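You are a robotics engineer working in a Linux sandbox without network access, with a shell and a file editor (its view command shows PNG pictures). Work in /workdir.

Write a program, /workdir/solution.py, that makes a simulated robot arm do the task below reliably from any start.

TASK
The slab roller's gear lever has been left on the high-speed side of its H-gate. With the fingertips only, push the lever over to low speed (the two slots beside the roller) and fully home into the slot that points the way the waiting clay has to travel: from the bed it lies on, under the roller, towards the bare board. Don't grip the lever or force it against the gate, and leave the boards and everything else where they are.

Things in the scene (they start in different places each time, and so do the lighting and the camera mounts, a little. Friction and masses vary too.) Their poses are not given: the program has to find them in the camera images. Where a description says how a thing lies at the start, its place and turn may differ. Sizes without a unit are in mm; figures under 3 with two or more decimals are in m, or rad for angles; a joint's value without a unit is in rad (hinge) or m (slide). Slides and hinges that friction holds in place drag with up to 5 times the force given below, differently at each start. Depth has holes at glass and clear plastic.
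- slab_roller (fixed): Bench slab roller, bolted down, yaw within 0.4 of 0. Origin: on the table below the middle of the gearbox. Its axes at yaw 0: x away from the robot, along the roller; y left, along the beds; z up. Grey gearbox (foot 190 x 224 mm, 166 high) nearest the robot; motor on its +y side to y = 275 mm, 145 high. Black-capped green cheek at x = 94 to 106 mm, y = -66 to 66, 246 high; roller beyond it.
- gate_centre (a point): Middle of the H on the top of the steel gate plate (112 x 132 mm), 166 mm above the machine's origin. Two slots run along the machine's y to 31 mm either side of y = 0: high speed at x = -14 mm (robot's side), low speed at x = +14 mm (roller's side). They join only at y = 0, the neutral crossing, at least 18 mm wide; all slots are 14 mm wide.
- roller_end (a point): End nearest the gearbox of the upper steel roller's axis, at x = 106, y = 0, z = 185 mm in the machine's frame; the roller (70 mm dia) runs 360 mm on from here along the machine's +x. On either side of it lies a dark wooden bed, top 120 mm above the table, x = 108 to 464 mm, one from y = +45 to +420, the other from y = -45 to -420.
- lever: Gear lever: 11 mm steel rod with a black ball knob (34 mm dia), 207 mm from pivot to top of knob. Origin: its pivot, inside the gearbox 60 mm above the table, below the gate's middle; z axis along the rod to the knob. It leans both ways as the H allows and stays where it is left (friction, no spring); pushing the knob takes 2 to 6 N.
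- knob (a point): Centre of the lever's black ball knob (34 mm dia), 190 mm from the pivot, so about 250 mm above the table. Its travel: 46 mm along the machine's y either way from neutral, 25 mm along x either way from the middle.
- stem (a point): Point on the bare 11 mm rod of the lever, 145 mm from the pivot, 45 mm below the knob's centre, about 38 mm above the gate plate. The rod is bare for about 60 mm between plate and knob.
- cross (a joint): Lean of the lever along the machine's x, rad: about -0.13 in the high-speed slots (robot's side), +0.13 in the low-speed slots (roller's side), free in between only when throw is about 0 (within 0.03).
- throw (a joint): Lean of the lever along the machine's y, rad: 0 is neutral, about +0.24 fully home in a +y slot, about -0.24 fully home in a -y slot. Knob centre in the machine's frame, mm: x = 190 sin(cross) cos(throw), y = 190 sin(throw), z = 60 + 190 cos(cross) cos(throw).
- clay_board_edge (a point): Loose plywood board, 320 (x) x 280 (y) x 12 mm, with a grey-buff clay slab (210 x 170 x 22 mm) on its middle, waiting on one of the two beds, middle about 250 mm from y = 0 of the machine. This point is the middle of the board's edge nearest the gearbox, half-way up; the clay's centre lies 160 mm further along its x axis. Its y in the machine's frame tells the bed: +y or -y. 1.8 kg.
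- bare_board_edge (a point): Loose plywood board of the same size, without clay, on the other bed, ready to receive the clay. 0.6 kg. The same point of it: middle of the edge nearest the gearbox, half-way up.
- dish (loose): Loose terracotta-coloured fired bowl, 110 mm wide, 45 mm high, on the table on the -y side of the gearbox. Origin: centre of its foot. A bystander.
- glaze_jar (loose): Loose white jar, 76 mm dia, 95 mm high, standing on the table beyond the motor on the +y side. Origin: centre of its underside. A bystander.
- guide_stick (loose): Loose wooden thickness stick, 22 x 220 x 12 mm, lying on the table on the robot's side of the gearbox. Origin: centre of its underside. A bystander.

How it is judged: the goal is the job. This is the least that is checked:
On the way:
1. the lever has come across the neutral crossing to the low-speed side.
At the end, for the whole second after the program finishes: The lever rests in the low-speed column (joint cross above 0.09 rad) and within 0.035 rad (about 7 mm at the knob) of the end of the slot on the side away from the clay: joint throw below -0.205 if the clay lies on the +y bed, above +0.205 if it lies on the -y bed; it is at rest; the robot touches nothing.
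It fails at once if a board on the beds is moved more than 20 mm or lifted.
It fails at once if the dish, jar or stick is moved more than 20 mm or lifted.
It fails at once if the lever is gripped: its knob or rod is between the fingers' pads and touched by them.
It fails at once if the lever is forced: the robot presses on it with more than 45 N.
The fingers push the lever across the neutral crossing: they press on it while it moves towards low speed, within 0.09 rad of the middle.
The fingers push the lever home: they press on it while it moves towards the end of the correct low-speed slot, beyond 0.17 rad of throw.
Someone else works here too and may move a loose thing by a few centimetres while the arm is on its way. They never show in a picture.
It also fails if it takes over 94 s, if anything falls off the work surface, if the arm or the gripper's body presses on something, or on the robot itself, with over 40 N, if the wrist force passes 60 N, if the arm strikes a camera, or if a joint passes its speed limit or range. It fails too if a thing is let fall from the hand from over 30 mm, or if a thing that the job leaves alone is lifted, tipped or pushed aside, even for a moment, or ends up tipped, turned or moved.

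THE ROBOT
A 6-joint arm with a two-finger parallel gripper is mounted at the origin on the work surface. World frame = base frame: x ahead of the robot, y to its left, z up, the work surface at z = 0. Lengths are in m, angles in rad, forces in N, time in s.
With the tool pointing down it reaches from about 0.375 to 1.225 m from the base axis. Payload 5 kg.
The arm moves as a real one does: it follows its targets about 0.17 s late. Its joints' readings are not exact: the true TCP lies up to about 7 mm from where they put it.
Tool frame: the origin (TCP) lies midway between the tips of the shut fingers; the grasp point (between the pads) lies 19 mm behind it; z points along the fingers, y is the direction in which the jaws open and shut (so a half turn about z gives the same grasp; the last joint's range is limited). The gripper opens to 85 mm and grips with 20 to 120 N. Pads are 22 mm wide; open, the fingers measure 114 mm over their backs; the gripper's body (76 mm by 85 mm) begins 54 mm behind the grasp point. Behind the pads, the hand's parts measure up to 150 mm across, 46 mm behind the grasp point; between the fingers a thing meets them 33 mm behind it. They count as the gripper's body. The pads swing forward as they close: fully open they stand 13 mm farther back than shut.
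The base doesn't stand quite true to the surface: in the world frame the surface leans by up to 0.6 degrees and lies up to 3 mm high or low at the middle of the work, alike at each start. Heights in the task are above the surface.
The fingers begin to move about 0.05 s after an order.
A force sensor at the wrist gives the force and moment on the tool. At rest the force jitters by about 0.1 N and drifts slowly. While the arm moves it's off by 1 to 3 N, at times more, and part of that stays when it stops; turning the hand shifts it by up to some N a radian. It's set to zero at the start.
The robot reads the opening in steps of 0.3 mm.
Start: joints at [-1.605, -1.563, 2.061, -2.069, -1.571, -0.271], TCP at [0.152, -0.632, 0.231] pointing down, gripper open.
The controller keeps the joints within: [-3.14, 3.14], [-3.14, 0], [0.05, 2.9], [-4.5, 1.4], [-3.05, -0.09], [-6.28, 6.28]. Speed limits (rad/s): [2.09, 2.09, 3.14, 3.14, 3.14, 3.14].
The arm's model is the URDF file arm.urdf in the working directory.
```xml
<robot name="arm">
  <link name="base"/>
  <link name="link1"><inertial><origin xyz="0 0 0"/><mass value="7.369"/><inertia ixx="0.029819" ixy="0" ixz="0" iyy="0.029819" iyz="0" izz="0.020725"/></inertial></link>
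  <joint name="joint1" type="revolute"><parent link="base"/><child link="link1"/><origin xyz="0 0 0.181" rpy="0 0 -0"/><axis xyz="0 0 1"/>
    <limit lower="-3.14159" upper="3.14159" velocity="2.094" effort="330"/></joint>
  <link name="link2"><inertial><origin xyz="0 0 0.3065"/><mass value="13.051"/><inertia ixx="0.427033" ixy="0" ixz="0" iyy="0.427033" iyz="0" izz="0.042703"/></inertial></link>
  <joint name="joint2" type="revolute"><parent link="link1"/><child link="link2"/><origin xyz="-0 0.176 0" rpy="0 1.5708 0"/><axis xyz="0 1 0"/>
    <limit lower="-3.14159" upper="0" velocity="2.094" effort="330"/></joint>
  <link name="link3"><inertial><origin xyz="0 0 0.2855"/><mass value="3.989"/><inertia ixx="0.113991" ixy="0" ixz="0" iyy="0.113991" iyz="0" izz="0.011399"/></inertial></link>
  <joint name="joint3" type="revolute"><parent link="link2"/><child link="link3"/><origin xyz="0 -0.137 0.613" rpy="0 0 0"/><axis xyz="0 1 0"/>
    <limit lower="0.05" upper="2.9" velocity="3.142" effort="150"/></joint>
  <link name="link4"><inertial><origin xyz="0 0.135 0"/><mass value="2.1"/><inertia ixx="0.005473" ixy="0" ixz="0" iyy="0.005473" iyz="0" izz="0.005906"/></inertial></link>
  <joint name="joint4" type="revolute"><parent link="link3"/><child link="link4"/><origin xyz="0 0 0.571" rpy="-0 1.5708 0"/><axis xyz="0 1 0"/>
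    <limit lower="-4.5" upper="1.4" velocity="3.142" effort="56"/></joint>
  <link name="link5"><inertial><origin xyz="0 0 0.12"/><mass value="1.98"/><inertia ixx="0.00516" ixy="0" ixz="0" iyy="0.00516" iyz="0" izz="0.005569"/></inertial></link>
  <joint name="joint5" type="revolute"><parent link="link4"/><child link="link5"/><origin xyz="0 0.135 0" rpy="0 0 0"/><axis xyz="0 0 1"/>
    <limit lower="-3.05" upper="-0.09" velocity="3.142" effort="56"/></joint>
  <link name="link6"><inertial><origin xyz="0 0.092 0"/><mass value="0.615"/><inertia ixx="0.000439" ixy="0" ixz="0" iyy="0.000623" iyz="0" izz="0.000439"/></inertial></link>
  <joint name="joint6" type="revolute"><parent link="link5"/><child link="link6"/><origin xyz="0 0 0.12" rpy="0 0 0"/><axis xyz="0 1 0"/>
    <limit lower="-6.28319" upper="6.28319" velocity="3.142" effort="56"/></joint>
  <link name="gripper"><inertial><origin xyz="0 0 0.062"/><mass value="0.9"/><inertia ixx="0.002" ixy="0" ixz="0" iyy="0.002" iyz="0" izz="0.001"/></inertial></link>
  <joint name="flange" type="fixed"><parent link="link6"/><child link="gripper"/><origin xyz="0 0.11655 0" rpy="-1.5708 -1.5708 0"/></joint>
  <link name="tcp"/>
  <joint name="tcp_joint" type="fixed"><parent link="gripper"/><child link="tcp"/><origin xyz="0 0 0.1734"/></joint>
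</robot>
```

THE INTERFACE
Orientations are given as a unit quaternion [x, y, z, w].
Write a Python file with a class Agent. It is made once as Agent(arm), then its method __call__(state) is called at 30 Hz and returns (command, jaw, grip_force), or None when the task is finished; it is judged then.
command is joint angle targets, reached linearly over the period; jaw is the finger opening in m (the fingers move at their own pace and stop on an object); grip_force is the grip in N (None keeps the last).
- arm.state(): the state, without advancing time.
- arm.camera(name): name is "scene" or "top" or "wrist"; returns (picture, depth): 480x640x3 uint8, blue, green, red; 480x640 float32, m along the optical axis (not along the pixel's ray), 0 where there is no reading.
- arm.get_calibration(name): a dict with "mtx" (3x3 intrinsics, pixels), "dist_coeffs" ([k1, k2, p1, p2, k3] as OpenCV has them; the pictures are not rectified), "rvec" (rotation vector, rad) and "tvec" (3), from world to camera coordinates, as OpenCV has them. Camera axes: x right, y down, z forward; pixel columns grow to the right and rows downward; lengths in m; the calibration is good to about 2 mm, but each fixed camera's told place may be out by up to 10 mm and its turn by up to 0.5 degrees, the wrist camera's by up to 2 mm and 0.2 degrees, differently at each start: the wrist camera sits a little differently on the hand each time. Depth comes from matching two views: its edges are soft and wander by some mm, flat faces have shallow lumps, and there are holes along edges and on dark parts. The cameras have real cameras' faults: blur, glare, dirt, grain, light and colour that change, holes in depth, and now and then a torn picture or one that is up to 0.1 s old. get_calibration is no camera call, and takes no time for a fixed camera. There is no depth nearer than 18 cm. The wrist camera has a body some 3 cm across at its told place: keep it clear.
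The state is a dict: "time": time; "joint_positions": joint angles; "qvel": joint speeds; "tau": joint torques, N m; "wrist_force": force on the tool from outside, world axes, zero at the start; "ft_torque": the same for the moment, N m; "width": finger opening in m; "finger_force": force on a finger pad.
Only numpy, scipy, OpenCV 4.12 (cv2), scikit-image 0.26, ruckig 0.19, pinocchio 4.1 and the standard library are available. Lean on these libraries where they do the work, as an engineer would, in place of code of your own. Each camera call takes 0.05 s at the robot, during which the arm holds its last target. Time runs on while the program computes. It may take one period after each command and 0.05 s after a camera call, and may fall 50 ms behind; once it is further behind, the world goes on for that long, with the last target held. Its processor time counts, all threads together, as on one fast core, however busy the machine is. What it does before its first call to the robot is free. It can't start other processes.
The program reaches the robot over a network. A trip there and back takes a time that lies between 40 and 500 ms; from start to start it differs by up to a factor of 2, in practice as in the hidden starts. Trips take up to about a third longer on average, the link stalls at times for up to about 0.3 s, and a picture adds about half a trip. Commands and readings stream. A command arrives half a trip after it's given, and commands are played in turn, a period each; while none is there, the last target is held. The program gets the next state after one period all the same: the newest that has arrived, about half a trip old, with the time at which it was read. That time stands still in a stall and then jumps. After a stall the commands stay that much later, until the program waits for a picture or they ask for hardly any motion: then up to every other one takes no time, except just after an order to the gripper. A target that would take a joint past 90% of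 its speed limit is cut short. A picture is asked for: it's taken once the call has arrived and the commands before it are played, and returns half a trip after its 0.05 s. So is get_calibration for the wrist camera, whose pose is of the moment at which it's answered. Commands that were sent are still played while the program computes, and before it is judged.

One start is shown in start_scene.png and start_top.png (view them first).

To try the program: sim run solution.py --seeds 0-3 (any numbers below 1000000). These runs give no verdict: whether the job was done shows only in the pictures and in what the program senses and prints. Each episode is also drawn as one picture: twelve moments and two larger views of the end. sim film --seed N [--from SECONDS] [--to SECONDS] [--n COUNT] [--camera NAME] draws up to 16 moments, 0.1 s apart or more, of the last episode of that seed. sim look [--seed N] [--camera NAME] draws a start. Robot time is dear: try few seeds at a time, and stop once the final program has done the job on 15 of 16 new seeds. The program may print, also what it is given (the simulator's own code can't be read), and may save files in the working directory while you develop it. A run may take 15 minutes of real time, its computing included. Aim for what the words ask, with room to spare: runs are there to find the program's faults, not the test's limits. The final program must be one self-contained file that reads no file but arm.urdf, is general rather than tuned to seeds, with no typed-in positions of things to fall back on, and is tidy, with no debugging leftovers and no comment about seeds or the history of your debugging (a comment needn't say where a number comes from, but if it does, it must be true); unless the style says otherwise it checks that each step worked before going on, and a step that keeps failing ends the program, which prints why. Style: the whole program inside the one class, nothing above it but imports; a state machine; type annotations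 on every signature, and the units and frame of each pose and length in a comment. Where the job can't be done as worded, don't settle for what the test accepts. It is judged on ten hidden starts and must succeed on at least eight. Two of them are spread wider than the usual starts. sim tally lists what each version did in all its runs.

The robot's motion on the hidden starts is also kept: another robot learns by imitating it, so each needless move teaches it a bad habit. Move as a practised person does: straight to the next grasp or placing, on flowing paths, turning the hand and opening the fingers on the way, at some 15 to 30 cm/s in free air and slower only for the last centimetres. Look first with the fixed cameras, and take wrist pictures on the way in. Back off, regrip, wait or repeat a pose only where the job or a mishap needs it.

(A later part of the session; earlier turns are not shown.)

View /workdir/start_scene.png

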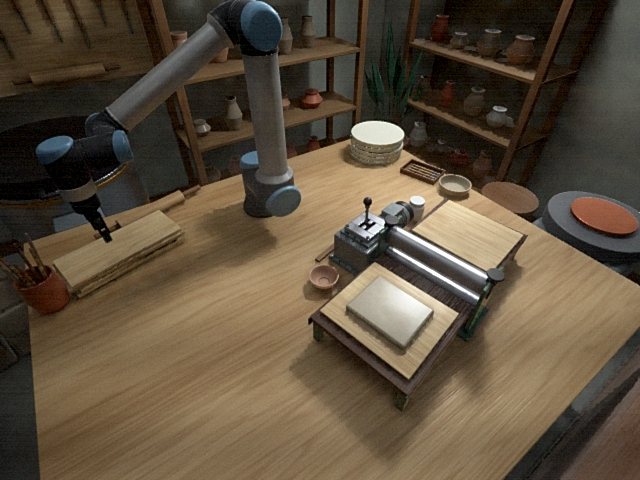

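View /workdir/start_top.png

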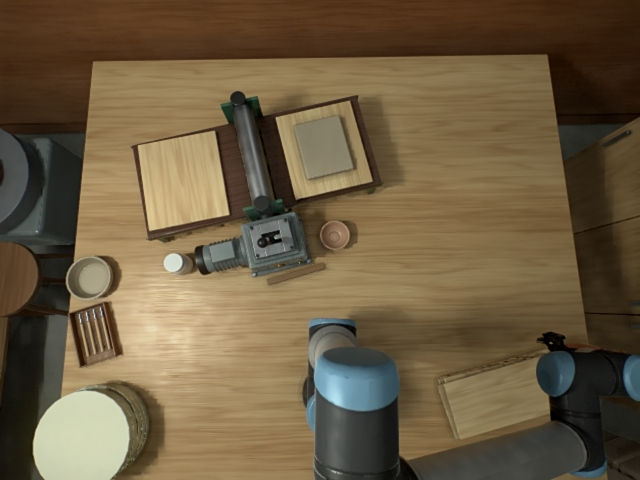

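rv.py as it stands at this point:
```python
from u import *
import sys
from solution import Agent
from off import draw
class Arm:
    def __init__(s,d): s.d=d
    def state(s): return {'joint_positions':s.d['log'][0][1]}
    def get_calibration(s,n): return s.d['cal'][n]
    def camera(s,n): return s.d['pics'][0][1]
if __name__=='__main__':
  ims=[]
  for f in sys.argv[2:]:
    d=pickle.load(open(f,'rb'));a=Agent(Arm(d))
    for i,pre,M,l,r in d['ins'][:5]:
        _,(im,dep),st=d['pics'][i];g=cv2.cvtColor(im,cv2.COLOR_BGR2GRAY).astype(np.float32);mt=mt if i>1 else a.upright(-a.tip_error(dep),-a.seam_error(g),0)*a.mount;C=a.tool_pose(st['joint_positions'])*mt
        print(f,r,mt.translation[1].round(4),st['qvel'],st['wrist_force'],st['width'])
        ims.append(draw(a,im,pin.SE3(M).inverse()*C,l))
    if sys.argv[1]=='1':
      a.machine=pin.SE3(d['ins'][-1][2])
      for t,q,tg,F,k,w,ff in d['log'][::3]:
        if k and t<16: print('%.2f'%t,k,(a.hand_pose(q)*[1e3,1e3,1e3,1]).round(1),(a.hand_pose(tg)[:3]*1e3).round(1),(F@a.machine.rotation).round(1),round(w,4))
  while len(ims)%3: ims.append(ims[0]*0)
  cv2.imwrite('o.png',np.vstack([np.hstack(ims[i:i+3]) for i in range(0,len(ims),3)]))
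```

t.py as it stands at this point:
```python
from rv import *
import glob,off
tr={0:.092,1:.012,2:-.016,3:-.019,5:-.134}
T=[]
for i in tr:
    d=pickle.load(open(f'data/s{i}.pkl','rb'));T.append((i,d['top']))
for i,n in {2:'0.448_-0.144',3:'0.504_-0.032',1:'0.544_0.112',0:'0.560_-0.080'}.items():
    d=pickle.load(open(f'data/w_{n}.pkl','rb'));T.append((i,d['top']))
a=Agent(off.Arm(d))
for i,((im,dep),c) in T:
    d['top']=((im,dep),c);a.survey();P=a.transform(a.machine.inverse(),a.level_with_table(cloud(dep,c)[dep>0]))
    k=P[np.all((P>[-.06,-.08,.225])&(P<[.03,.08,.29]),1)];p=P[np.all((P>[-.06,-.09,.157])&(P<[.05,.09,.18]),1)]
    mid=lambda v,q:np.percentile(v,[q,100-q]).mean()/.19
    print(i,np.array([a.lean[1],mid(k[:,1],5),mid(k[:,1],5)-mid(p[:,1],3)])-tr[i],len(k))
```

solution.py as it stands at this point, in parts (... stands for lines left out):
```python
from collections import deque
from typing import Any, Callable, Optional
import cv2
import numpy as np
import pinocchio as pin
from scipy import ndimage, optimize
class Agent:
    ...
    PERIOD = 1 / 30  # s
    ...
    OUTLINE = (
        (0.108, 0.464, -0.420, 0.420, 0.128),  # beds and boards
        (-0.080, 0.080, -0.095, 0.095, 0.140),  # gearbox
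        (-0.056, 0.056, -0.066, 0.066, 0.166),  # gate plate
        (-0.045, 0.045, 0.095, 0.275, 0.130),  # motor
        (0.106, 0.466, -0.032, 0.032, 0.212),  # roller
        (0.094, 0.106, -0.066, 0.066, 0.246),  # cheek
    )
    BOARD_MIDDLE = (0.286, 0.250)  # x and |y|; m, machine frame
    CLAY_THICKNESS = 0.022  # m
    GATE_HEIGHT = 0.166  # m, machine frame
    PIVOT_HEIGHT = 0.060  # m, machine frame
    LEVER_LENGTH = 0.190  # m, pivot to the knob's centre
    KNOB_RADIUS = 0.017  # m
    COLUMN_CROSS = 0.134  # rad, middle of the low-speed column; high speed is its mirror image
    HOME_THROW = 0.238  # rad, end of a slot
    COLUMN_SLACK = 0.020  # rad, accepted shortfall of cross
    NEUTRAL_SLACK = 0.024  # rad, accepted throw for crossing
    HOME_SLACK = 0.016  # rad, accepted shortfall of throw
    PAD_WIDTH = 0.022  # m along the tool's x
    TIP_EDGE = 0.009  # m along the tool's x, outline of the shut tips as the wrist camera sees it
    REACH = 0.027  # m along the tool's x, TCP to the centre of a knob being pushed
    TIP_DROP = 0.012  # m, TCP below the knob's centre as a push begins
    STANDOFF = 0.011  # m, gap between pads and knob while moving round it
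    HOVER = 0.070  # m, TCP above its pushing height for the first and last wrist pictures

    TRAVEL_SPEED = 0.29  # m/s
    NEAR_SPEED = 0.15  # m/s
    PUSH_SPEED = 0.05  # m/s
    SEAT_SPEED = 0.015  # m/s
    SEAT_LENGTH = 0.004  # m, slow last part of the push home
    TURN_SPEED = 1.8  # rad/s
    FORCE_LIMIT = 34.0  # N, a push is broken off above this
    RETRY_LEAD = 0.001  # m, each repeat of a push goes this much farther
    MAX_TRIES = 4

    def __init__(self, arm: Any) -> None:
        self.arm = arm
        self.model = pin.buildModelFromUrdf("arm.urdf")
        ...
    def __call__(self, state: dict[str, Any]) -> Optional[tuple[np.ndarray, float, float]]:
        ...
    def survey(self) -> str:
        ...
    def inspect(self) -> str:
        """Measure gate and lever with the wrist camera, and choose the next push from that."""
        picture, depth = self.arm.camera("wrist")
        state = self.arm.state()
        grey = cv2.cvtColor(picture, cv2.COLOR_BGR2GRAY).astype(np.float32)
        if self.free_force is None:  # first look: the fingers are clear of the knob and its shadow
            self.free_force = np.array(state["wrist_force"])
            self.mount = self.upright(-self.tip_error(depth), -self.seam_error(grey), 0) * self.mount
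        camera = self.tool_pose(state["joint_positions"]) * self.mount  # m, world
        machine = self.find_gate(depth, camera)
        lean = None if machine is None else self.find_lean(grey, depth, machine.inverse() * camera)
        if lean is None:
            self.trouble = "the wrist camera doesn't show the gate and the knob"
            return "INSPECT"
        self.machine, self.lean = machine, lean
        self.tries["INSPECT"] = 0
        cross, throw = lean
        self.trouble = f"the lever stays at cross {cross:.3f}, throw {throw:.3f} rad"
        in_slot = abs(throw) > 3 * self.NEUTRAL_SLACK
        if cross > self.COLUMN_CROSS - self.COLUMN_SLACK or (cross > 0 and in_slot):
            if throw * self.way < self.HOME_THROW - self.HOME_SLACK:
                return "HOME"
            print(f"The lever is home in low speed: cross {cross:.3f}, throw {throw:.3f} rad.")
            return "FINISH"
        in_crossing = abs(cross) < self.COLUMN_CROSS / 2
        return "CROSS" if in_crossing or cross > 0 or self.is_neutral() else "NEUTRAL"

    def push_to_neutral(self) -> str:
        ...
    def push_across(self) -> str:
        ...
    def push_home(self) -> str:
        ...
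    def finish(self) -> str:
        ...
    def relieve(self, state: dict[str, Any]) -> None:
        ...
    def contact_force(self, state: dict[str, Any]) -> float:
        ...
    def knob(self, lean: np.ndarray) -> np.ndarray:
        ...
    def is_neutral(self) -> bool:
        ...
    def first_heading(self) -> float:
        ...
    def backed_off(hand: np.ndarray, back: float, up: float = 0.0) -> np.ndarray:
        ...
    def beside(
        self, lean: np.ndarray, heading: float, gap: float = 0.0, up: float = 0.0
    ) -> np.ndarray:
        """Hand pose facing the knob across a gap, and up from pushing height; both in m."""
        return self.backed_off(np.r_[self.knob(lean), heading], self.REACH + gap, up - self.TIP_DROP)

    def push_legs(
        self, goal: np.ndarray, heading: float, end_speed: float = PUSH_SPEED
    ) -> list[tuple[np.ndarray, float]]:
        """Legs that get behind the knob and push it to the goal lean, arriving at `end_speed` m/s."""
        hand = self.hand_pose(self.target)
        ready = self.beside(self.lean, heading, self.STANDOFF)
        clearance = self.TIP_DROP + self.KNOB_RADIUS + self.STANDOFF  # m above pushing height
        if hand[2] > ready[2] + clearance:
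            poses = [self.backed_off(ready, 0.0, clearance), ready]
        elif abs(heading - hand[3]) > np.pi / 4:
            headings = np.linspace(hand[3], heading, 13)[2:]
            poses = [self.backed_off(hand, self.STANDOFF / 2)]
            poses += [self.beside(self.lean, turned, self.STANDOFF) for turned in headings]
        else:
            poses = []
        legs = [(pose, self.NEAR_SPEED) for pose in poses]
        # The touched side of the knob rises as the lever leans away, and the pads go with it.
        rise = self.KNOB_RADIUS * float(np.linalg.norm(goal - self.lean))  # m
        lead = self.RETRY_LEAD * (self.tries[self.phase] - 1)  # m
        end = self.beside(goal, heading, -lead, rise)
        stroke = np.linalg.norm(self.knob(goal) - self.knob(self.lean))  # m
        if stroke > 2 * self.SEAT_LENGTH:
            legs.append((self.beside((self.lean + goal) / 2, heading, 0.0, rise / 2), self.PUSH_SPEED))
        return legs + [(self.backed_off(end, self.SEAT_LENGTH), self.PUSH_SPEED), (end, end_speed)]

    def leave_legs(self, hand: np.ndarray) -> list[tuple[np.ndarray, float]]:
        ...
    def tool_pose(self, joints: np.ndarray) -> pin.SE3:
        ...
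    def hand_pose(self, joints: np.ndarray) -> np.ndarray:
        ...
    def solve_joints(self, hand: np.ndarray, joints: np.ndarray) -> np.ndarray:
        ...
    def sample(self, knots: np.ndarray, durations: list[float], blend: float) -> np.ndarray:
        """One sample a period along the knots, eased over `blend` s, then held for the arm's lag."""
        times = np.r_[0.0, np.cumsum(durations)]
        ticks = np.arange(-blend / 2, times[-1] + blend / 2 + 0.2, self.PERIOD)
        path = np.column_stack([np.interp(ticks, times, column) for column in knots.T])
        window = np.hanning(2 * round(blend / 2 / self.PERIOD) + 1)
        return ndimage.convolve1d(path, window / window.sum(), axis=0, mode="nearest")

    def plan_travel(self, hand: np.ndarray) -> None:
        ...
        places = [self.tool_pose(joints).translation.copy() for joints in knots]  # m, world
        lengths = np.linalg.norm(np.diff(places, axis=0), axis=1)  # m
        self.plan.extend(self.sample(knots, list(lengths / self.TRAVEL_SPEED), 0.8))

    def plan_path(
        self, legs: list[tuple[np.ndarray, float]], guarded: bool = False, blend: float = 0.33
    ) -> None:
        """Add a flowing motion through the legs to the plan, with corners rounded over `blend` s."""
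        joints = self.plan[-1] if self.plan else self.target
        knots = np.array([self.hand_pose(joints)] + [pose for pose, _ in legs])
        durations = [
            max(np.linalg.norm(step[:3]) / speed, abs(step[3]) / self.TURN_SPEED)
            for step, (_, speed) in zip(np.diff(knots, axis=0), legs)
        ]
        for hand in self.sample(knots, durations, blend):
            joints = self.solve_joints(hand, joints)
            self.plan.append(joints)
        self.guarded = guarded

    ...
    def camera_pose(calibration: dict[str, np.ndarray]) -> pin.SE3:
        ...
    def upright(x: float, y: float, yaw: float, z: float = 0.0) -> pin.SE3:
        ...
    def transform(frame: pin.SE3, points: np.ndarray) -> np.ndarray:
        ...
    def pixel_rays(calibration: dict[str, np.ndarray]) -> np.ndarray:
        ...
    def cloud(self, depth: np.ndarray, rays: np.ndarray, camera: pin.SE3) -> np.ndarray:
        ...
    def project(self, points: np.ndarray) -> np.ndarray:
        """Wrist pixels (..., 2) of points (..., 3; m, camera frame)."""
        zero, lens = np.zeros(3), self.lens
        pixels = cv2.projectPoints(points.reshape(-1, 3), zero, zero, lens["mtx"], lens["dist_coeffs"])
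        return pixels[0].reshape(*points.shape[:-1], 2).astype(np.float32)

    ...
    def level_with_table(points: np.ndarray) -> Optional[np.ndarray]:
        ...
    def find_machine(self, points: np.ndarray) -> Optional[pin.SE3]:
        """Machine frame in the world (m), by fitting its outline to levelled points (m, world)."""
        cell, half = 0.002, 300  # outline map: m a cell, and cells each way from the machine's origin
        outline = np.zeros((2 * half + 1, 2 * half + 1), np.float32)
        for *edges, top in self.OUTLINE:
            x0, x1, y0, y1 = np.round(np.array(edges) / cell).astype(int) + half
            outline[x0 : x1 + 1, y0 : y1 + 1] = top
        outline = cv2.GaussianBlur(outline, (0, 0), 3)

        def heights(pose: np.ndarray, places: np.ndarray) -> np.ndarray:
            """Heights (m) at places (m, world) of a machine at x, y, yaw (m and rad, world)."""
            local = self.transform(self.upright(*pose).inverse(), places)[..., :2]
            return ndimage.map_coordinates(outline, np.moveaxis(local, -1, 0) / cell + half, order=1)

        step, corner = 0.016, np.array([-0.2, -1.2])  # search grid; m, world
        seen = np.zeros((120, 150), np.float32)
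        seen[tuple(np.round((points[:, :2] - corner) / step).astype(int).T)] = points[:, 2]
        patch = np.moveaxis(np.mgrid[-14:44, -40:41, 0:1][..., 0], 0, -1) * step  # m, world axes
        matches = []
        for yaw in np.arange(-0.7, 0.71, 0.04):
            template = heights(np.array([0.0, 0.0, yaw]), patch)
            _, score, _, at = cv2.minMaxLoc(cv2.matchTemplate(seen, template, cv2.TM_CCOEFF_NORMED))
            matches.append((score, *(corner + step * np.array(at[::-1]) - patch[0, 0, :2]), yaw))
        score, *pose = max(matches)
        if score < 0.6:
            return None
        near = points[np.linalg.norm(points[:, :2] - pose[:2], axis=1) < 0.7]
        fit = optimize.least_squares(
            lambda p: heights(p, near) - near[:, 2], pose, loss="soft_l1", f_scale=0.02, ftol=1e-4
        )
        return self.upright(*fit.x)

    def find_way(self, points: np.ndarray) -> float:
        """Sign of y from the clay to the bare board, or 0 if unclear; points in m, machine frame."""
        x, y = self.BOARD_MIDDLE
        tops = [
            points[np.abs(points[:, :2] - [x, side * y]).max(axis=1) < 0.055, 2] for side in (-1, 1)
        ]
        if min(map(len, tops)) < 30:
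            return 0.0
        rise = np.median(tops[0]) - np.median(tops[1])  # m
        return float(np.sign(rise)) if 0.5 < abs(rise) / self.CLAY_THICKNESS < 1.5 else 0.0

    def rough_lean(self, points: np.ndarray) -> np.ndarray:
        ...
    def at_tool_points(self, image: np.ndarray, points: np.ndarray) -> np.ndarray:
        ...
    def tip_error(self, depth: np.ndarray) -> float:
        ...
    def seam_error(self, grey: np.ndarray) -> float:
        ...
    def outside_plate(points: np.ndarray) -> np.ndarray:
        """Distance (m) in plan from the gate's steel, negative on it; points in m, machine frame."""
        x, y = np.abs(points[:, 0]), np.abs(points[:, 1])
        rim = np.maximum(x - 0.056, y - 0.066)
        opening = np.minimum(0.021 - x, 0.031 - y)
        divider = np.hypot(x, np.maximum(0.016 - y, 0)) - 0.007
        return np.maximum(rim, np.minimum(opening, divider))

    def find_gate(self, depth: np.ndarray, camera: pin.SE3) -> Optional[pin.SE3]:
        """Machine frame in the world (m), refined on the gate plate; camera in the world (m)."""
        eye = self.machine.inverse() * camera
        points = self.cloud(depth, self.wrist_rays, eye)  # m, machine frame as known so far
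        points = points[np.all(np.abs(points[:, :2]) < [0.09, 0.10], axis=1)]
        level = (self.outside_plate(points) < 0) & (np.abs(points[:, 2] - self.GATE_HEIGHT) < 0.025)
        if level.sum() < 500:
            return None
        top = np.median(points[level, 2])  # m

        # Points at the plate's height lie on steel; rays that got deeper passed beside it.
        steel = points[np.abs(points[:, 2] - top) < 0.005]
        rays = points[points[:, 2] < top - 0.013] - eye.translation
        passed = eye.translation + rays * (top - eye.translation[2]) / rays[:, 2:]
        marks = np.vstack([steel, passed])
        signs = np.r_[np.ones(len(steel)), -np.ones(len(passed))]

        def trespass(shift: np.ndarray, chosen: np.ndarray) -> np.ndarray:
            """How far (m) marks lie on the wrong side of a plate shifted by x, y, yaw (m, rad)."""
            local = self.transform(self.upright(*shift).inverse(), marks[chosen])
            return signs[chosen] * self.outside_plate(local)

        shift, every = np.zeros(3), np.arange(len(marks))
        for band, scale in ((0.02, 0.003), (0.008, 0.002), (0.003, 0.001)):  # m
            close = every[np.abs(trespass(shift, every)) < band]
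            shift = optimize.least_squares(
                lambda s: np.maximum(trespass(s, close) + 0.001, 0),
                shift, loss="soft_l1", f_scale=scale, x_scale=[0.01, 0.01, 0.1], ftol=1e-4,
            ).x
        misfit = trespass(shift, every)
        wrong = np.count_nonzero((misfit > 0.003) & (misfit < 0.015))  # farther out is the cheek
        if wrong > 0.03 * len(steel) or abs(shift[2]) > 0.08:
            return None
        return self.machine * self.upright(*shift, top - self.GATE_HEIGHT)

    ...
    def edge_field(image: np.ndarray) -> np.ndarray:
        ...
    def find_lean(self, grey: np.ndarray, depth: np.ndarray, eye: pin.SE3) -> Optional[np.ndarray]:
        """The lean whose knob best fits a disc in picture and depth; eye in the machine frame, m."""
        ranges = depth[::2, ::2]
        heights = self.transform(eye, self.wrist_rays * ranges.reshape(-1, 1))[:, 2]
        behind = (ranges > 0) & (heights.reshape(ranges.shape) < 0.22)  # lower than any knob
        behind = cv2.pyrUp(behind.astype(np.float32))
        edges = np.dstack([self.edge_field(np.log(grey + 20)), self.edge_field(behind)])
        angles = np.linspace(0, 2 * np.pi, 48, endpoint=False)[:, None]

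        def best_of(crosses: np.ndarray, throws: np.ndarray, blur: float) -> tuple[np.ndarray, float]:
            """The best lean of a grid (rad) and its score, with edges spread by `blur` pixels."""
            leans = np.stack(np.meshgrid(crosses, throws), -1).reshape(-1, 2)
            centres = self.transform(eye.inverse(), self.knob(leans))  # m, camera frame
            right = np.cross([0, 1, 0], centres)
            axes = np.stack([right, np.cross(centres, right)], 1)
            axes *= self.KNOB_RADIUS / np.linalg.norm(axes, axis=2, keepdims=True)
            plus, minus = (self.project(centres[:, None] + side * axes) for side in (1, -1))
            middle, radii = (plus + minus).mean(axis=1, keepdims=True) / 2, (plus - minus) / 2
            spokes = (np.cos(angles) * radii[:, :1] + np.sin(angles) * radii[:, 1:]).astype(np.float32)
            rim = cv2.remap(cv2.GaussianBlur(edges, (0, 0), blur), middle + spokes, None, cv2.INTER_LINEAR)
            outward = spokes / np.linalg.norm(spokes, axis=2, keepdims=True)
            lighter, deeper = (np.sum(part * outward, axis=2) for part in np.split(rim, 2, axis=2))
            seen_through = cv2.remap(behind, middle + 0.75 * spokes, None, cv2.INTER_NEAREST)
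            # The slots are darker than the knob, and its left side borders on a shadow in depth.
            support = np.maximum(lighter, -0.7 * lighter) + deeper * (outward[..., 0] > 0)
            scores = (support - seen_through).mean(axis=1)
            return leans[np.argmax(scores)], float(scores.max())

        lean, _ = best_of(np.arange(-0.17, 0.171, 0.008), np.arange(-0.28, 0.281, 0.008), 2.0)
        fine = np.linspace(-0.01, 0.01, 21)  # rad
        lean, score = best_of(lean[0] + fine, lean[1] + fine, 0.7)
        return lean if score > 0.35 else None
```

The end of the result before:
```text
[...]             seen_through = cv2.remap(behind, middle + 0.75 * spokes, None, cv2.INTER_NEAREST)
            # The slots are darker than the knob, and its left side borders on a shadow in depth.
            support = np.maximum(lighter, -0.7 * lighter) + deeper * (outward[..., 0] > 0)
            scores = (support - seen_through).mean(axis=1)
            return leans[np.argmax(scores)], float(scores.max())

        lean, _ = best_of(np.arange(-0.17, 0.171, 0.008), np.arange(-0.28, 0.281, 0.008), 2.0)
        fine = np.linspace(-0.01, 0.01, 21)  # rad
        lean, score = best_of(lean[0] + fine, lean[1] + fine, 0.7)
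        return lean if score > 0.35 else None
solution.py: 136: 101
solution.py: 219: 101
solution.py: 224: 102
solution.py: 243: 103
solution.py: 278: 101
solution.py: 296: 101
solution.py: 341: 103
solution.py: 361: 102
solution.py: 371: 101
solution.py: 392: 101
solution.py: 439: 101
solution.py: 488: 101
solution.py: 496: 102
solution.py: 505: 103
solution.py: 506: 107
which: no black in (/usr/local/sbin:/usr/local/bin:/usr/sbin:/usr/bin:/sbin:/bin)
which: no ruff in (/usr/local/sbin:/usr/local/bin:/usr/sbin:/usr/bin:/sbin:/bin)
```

```bash
cd /workdir; python - <<'E'
s=open('solution.py').read()
def rep(a,b):
    global s
    assert s.count(a)==1,a
    s=s.replace(a,b)
rep("            self.mount = self.upright(-self.tip_error(depth), -self.seam_error(grey), 0) * self.mount\n","            correction = self.upright(-self.tip_error(depth), -self.seam_error(grey), 0.0)\n            self.mount = correction * self.mount\n")
rep("        return self.backed_off(np.r_[self.knob(lean), heading], self","        at_knob = np.r_[self.knob(lean), heading]\n        return self.backed_off(at_knob, self")
rep("goal lean, arriving at `end_speed` m/s.","goal lean, ending at `end_speed` m/s.")
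rep("            legs.append((self.beside((self.lean + goal) / 2, heading, 0.0, rise / 2), self.PUSH_SPEED))","            midway = self.beside((self.lean + goal) / 2, heading, 0.0, rise / 2)\n            legs.append((midway, self.PUSH_SPEED))")
rep("One sample a period along the knots, eased over `blend` s, then held for the arm's lag.","A sample a period along the knots, eased over `blend` s, then held for the arm's lag.")
rep("to the plan, with corners rounded over","to the plan, corners rounded over")
rep('''        zero, lens = np.zeros(3), self.lens
        pixels = cv2.projectPoints(points.reshape(-1, 3), zero, zero, lens["mtx"], lens["dist_coeffs"])
        return pixels[0].''','''        zero, matrix, distortion = np.zeros(3), self.lens["mtx"], self.lens["dist_coeffs"]
        pixels = cv2.projectPoints(points.reshape(-1, 3), zero, zero, matrix, distortion)[0]
        return pixels.''')
rep("m a cell, and cells each way from the machine's origin","m a cell, cells each way from the machine's origin")
rep("            return ndimage.map_coordinates(outline, np.moveaxis(local, -1, 0) / cell + half, order=1)","            cells = np.moveaxis(local, -1, 0) / cell + half\n            return ndimage.map_coordinates(outline, cells, order=1)")
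rep("to the bare board, or 0 if unclear; points in m, machine frame.","to the bare board, 0 if unclear; points in m, machine frame.")
rep("        level = (self.outside_plate(points) < 0) & (np.abs(points[:, 2] - self.GATE_HEIGHT) < 0.025)\n","        level = np.abs(points[:, 2] - self.GATE_HEIGHT) < 0.025\n        level &= self.outside_plate(points) < 0\n")
rep("in picture and depth; eye in the machine frame, m.","in picture and depth; eye in m, machine frame.")
rep("        def best_of(crosses: np.ndarray, throws: np.ndarray, blur: float) -> tuple","        def best_of(\n            crosses: np.ndarray, throws: np.ndarray, blur: float\n        ) -> tuple")
rep("""            spokes = (np.cos(angles) * radii[:, :1] + np.sin(angles) * radii[:, 1:]).astype(np.float32)
            rim = cv2.remap(cv2.GaussianBlur(edges, (0, 0), blur), middle""","""            spokes = np.cos(angles) * radii[:, :1] + np.sin(angles) * radii[:, 1:]  # pixels
            spread = cv2.GaussianBlur(edges, (0, 0), blur)
            rim = cv2.remap(spread, middle""")
rep("48, endpoint=False)","48, endpoint=False, dtype=np.float32)")
rep("FORCE_LIMIT = 34.0","FORCE_LIMIT = 30.0")
rep("  # lower than any knob","  # m, lower than the knob")
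rep("        eye = self.machine.inverse() * camera\n        points = self.cloud(depth, self.wrist_rays, eye)  # m, machine frame as known so far","        eye = self.machine.inverse() * camera  # m, machine frame as known so far\n        points = self.cloud(depth, self.wrist_rays, eye)  # m, the same frame")
open('solution.py','w').write(s)
E
awk 'length>100{print FNR": "length}' solution.py
cat > t.py <<'E'
from rv import *
import glob,itertools
rng=np.random.default_rng(0)
for f in sorted(glob.glob('data/r_*')):
    d=pickle.load(open(f,'rb'));a=Agent(Arm(d));i,pre,M,l,r=d['ins'][0];_,(im,dep),st=d['pics'][i];C=a.tool_pose(st['joint_positions'])*a.mount
    a.machine=pin.SE3(M);M=a.find_gate(dep,C);o=[]
    for rad in (.015,.022):
      for an in np.arange(8)*np.pi/4:
        a.machine=M*a.upright(rad*np.cos(an),rad*np.sin(an),rng.uniform(-.045,.045),-.008);G=a.find_gate(dep,C)
        o.append(-1 if G is None else round(1e3*np.linalg.norm(G.translation-M.translation),1))
    print(np.array(o))
lo=[];sp=0
for x,y,yaw,th in itertools.product((.38,.5,.68),(-.32,0,.32),(-.55,0,.55),(-.24,0,.24)):
    a.machine=a.upright(x,y,yaw);a.lean=np.array([-.13,th]);a.plan.clear();h=a.beside(a.lean,a.first_heading(),.011,.07);a.plan_travel(h);P=np.array(a.plan)
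    assert np.allclose(a.hand_pose(P[-1]),h,atol=1e-4),(x,y,yaw,th)
    lo.append(P[-1]);sp=np.maximum(sp,abs(np.diff(P,axis=0)).max(0)*30)
print(np.min(lo,0),np.max(lo,0),sp)
E
python t.py
cat solution.py tail.py - > dbg2.py <<'E'
B2=Agent
class Agent(B2):
    stage=0
    def inspect(s):
        r=B2.inspect(s)
        if s.stage==0 and r!='INSPECT':
            s.stage=1; sg=np.sign(s.lean[1]); g=np.array([-.13,sg*.232]); s.tries['INSPECT']=1
            legs=s.push_legs(g,sg*np.pi/2,s.SEAT_SPEED); s.plan_path(legs); s.lean=g
            s.plan_path(s.leave_legs(legs[-1][0])+[(s.beside(g,s.first_heading(),s.STANDOFF+.01,s.HOVER-.007),.15)])
            s.machine=s.machine*s.upright(.008,-sg*.01,-.025,-.005); return 'INSPECT'
        if s.stage==1 and r=='CROSS': s.stage=2; s.FORCE_LIMIT=5
        return r
    def relieve(s,st): B2.relieve(s,st); s.FORCE_LIMIT=30
E
sim run dbg2.py --seeds 1-2
```

```text
443: 101
[0.3 0.3 0.1 0.3 0.3 0.3 0.2 0.3 0.3 0.4 0.2 0.5 0.4 0.5 0.3 0.4]
[0.2 0.2 0.1 0.2 0.2 0.3 0.2 0.3 0.3 0.4 0.1 0.4 0.3 0.5 0.3 0.5]
[0.1 0.1 0.1 0.3 0.4 0.4 0.2 0.2 0.2 0.2 0.2 0.5 0.5 0.7 0.3 0.4]
[0.3 0.2 0.  0.1 0.2 0.3 0.2 0.4 0.4 0.4 0.1 0.2 0.2 0.5 0.4 0.6]
[0.3 0.3 0.  0.2 0.3 0.4 0.3 0.4 0.4 0.4 0.2 0.3 0.3 0.6 0.5 0.7]
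[0.3 0.3 0.1 0.2 0.2 0.2 0.2 0.2 0.3 0.5 0.2 0.4 0.2 0.4 0.3 0.4]
[-1.2355 -2.3368  1.689  -1.9343 -1.5708 -3.2167] [ 0.5179 -1.3526  2.3894 -1.6171 -1.5708  2.5965] [0.5733 0.3875 0.1873 0.2205 0.     2.4769]
seed 1: ran (22.75 s, 0.58 s of it while the program computed)
  peaks (forces smoothed over 0.04 s; joint_speed as a share of its limit): {'wrist_N': 14.58, 'joint_speed': 0.62}
  printed:
    survey INSPECT [0.5272 0.1133 0.    ] 1.0 [-0.134  0.   ]
    4.76 CROSS [-0.126  0.014] [530.1 105.6   5.1] knob-in-hand [ 39.3  -5.8 -52.7] Fmax 3.6
    10.88 NEUTRAL [-0.136  0.242] [531.1 105.2   4.5] knob-in-hand [ 46.5  -0.  -52.2] Fmax 16.3
    13.34 CROSS [-0.139  0.012] [531.6 103.9   4.8] knob-in-hand [26.8 -0.6  8. ] Fmax 13.9
    Push broken off at 6 N.
    14.07 CROSS [-0.139  0.008] [531.3 104.7   4.8] knob-in-hand [31.8 -0.6  8. ] Fmax 6.2
    17.11 HOME [0.138 0.003] [531.1 104.3   4.8] knob-in-hand [26.9 -1.1  7.5] Fmax 9.3
    The lever is home in low speed: cross 0.149, throw 0.240 rad.
    21.30 FINISH [0.149 0.24 ] [530.3 102.7   5.4] knob-in-hand [ 48.2  -1.2 -61.7] Fmax 11.7
    data/r_0.530_0.103.pkl
seed 2: ran (21.71 s, 0.56 s of it while the program computed)
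  peaks (forces smoothed over 0.04 s; joint_speed as a share of its limit): {'wrist_N': 13.65, 'joint_speed': 0.61}
  printed:
    survey INSPECT [ 0.4351 -0.1405  0.    ] 1.0 [-0.134  0.   ]
    3.82 CROSS [-0.125 -0.02 ] [ 427.2 -135.9    5.4] knob-in-hand [ 30.7  -2.3 -52.4] Fmax 2.8
    9.93 NEUTRAL [-0.134 -0.223] [ 424.9 -137.4    5.7] knob-in-hand [ 47.4   2.6 -50.4] Fmax 13.8
    12.32 CROSS [-0.133 -0.005] [ 426.1 -136.9    5.4] knob-in-hand [27.5 -0.8  7.3] Fmax 15.1
    Push broken off at 7 N.
    13.03 CROSS [-0.133 -0.001] [ 425.7 -137.9    5.5] knob-in-hand [32.2 -0.8  7.4] Fmax 7.0
    16.03 HOME [ 0.132 -0.005] [ 427.8 -137.1    5.1] knob-in-hand [27.7  0.7  7.2] Fmax 9.6
    The lever is home in low speed: cross 0.133, throw 0.239 rad.
    20.26 FINISH [0.133 0.239] [ 426.8 -137.8    7. ] knob-in-hand [ 47.9   1.  -59.3] Fmax 13.3
    data/r_0.427_-0.138.pkl
seed 1 drawn, picture: /workdir/pics/film_21_1.png
seed 2 drawn, picture: /workdir/pics/film_21_2.png
2 run
```

```bash
cd /workdir; sed -i "s/Distance (m) in plan from the gate's steel, negative on it; points in m, machine frame./Distance (m) in plan from the gate plate, negative on it; points in m, machine frame./" solution.py; awk 'length>100{print FNR}' solution.py; sim run solution.py --seeds 100-107; sim run solution.py --seeds 108-115
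python - <<'E'
import cv2,glob,numpy as np
L=[]
for s in range(100,116):
    im=cv2.resize(cv2.imread(glob.glob(f'pics/film_*_{s}.png')[0])[675:],(800,300),interpolation=cv2.INTER_AREA);cv2.putText(im,str(s),(410,290),0,1,(0,255,255),2);L.append(im)
for k in (0,1): cv2.imwrite(f'e{k}.png',np.vstack([np.hstack(L[i:i+2]) for i in range(8*k,8*k+8,2)]))
E
sim tally
```

View /workdir/e0.png

View /workdir/e1.png

```text
seed 100: ran (15.07 s, 0.35 s of it while the program computed)
  peaks (forces smoothed over 0.04 s; joint_speed as a share of its limit): {'wrist_N': 8.63, 'joint_speed': 0.61}
  printed:
    The lever is home in low speed: cross 0.136, throw -0.233 rad.
seed 101: ran (14.96 s, 0.4 s of it while the program computed)
  peaks (forces smoothed over 0.04 s; joint_speed as a share of its limit): {'wrist_N': 11.37, 'joint_speed': 0.61}
  printed:
    The lever is home in low speed: cross 0.137, throw 0.238 rad.
seed 102: ran (15.52 s, 0.36 s of it while the program computed)
  peaks (forces smoothed over 0.04 s; joint_speed as a share of its limit): {'wrist_N': 10.35, 'joint_speed': 0.62}
  printed:
    The lever is home in low speed: cross 0.135, throw 0.236 rad.
seed 103: ran (14.8 s, 0.34 s of it while the program computed)
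  peaks (forces smoothed over 0.04 s; joint_speed as a share of its limit): {'wrist_N': 9.23, 'joint_speed': 0.61}
  printed:
    The lever is home in low speed: cross 0.132, throw -0.234 rad.
seed 104: ran (14.77 s, 0.31 s of it while the program computed)
  peaks (forces smoothed over 0.04 s; joint_speed as a share of its limit): {'wrist_N': 9.72, 'joint_speed': 0.61}
  printed:
    The lever is home in low speed: cross 0.134, throw -0.235 rad.
seed 105: ran (15.38 s, 0.28 s of it while the program computed)
  peaks (forces smoothed over 0.04 s; joint_speed as a share of its limit): {'wrist_N': 11.96, 'joint_speed': 0.62}
  printed:
    The lever is home in low speed: cross 0.139, throw 0.239 rad.
seed 106: ran (14.93 s, 0.33 s of it while the program computed)
  peaks (forces smoothed over 0.04 s; joint_speed as a share of its limit): {'wrist_N': 9.11, 'joint_speed': 0.62}
  printed:
    The lever is home in low speed: cross 0.137, throw -0.233 rad.
seed 107: ran (14.15 s, 0.34 s of it while the program computed)
  peaks (forces smoothed over 0.04 s; joint_speed as a share of its limit): {'wrist_N': 12.17, 'joint_speed': 0.58}
  printed:
    The lever is home in low speed: cross 0.135, throw 0.239 rad.
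seed 100 drawn, picture: /workdir/pics/film_29_100.png
seed 101 drawn, picture: /workdir/pics/film_29_101.png
seed 102 drawn, picture: /workdir/pics/film_29_102.png
seed 103 drawn, picture: /workdir/pics/film_29_103.png
seed 104 drawn, picture: /workdir/pics/film_29_104.png
seed 105 drawn, picture: /workdir/pics/film_29_105.png
seed 106 drawn, picture: /workdir/pics/film_29_106.png
seed 107 drawn, picture: /workdir/pics/film_29_107.png
8 run
seed 108: ran (15.61 s, 0.33 s of it while the program computed)
  peaks (forces smoothed over 0.04 s; joint_speed as a share of its limit): {'wrist_N': 10.46, 'joint_speed': 0.61}
  printed:
    The lever is home in low speed: cross 0.138, throw 0.240 rad.
seed 109: ran (15.6 s, 0.39 s of it while the program computed)
  peaks (forces smoothed over 0.04 s; joint_speed as a share of its limit): {'wrist_N': 9.04, 'joint_speed': 0.6}
  printed:
    The lever is home in low speed: cross 0.137, throw -0.234 rad.
seed 110: ran (15.41 s, 0.37 s of it while the program computed)
  peaks (forces smoothed over 0.04 s; joint_speed as a share of its limit): {'wrist_N': 9.0, 'joint_speed': 0.62}
  printed:
    The lever is home in low speed: cross 0.136, throw -0.230 rad.
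seed 111: ran (13.99 s, 0.34 s of it while the program computed)
  peaks (forces smoothed over 0.04 s; joint_speed as a share of its limit): {'wrist_N': 9.03, 'joint_speed': 0.62}
  printed:
    The lever is home in low speed: cross 0.133, throw -0.231 rad.
seed 112: ran (12.59 s, 0.29 s of it while the program computed)
  peaks (forces smoothed over 0.04 s; joint_speed as a share of its limit): {'wrist_N': 9.12, 'joint_speed': 0.6}
  printed:
    The lever is home in low speed: cross 0.135, throw -0.234 rad.
seed 113: ran (11.96 s, 0.31 s of it while the program computed)
  peaks (forces smoothed over 0.04 s; joint_speed as a share of its limit): {'wrist_N': 8.85, 'joint_speed': 0.56}
  printed:
    The lever is home in low speed: cross 0.137, throw 0.236 rad.
seed 114: ran (11.58 s, 0.32 s of it while the program computed)
  peaks (forces smoothed over 0.04 s; joint_speed as a share of its limit): {'wrist_N': 8.59, 'joint_speed': 0.61}
  printed:
    The lever is home in low speed: cross 0.133, throw -0.230 rad.
seed 115: ran (15.84 s, 0.36 s of it while the program computed)
  peaks (forces smoothed over 0.04 s; joint_speed as a share of its limit): {'wrist_N': 13.66, 'joint_speed': 0.6}
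  printed:
    The lever is home in low speed: cross 0.134, throw 0.238 rad.
seed 108 drawn, picture: /workdir/pics/film_37_108.png
seed 109 drawn, picture: /workdir/pics/film_37_109.png
seed 110 drawn, picture: /workdir/pics/film_37_110.png
seed 111 drawn, picture: /workdir/pics/film_37_111.png
seed 112 drawn, picture: /workdir/pics/film_37_112.png
seed 113 drawn, picture: /workdir/pics/film_37_113.png
seed 114 drawn, picture: /workdir/pics/film_37_114.png
seed 115 drawn, picture: /workdir/pics/film_37_115.png
8 run
version 1, grab.py: 6 runs, on seeds 0-5; peak wrist force 0 N, highest fall 0 mm, largest shift of a thing to be left alone 0 mm
version 2, grab2.py: 4 runs, on seeds 0-3; peak wrist force 1 N, highest fall 0 mm, largest shift of a thing to be left alone 0 mm
version 3, dbg.py: 3 runs, on seeds 0-1,5; peak wrist force 20 N, highest fall 0 mm, largest shift of a thing to be left alone 0 mm
version 4, dbg.py: 6 runs, on seeds 5-10; peak wrist force 13 N, highest fall 0 mm, largest shift of a thing to be left alone 0 mm
version 5, dbg2.py: 2 runs, on seeds 1-2; peak wrist force 15 N, highest fall 0 mm, largest shift of a thing to be left alone 0 mm
version 6, solution.py as it stands: 16 runs, on seeds 100-115; peak wrist force 14 N, highest fall 0 mm, largest shift of a thing to be left alone 0 mm
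```

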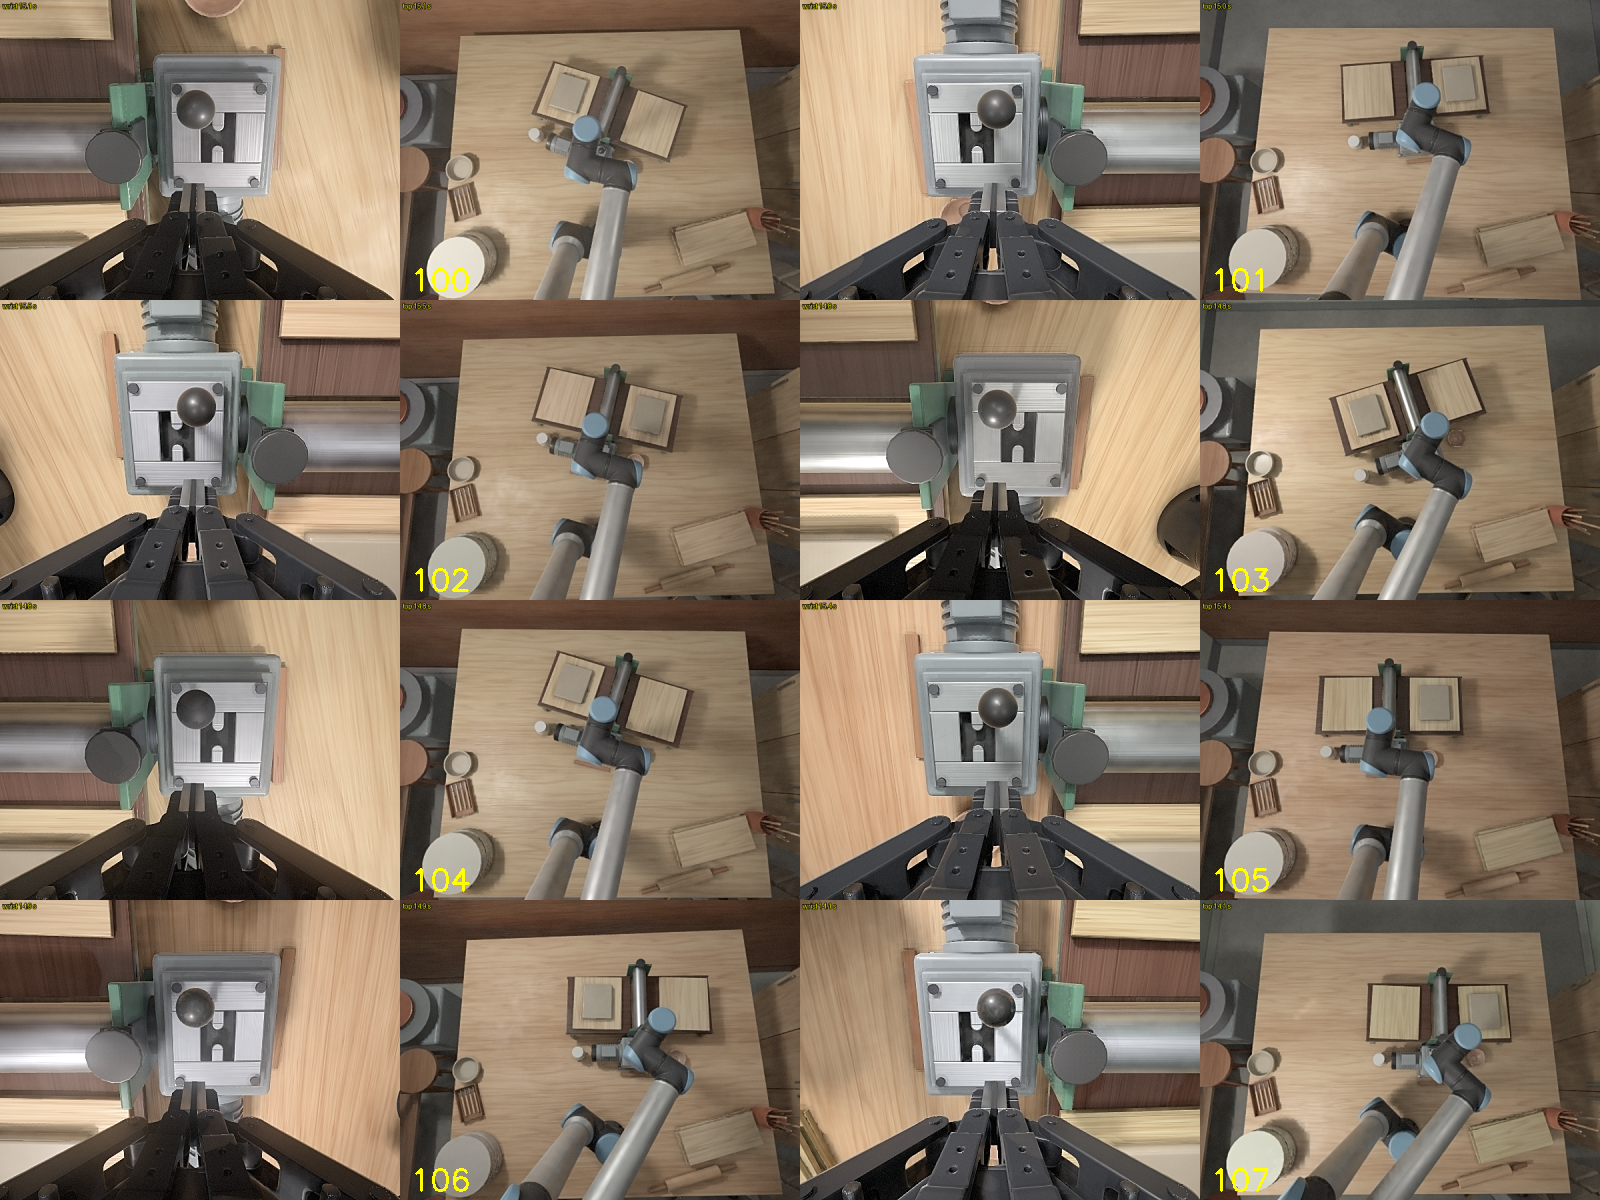

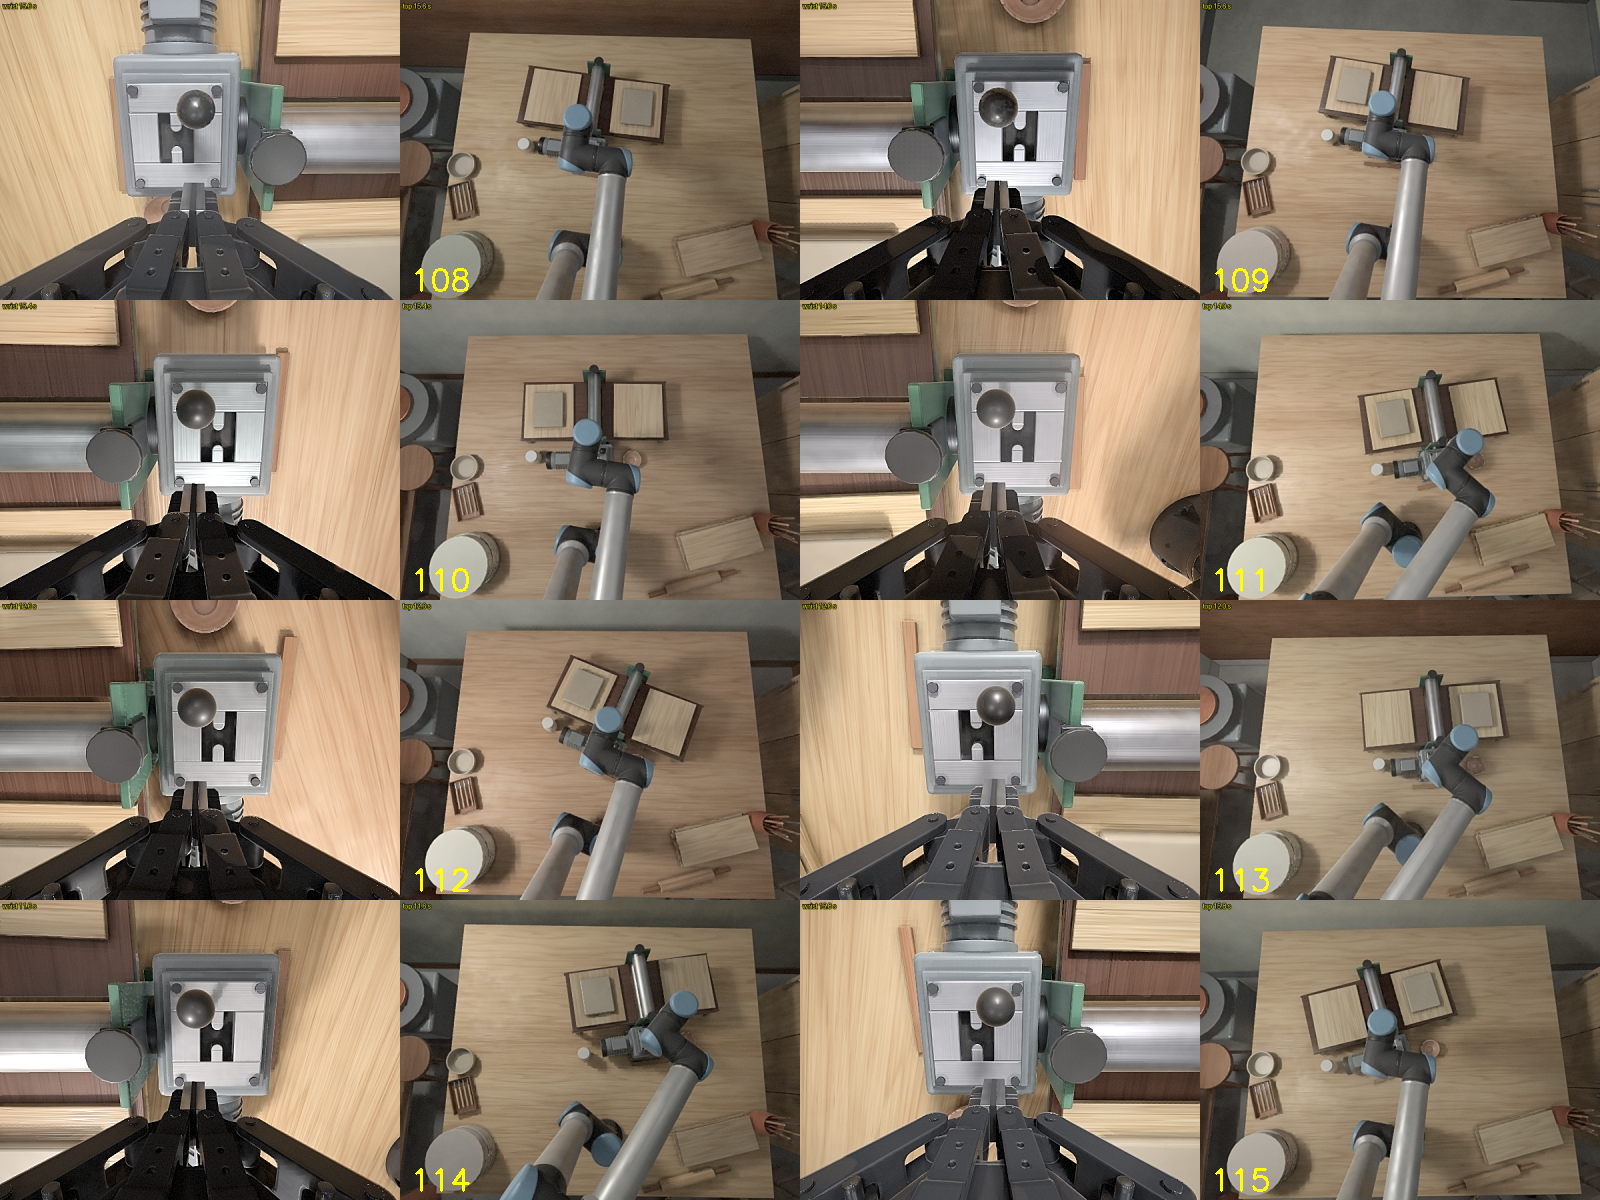

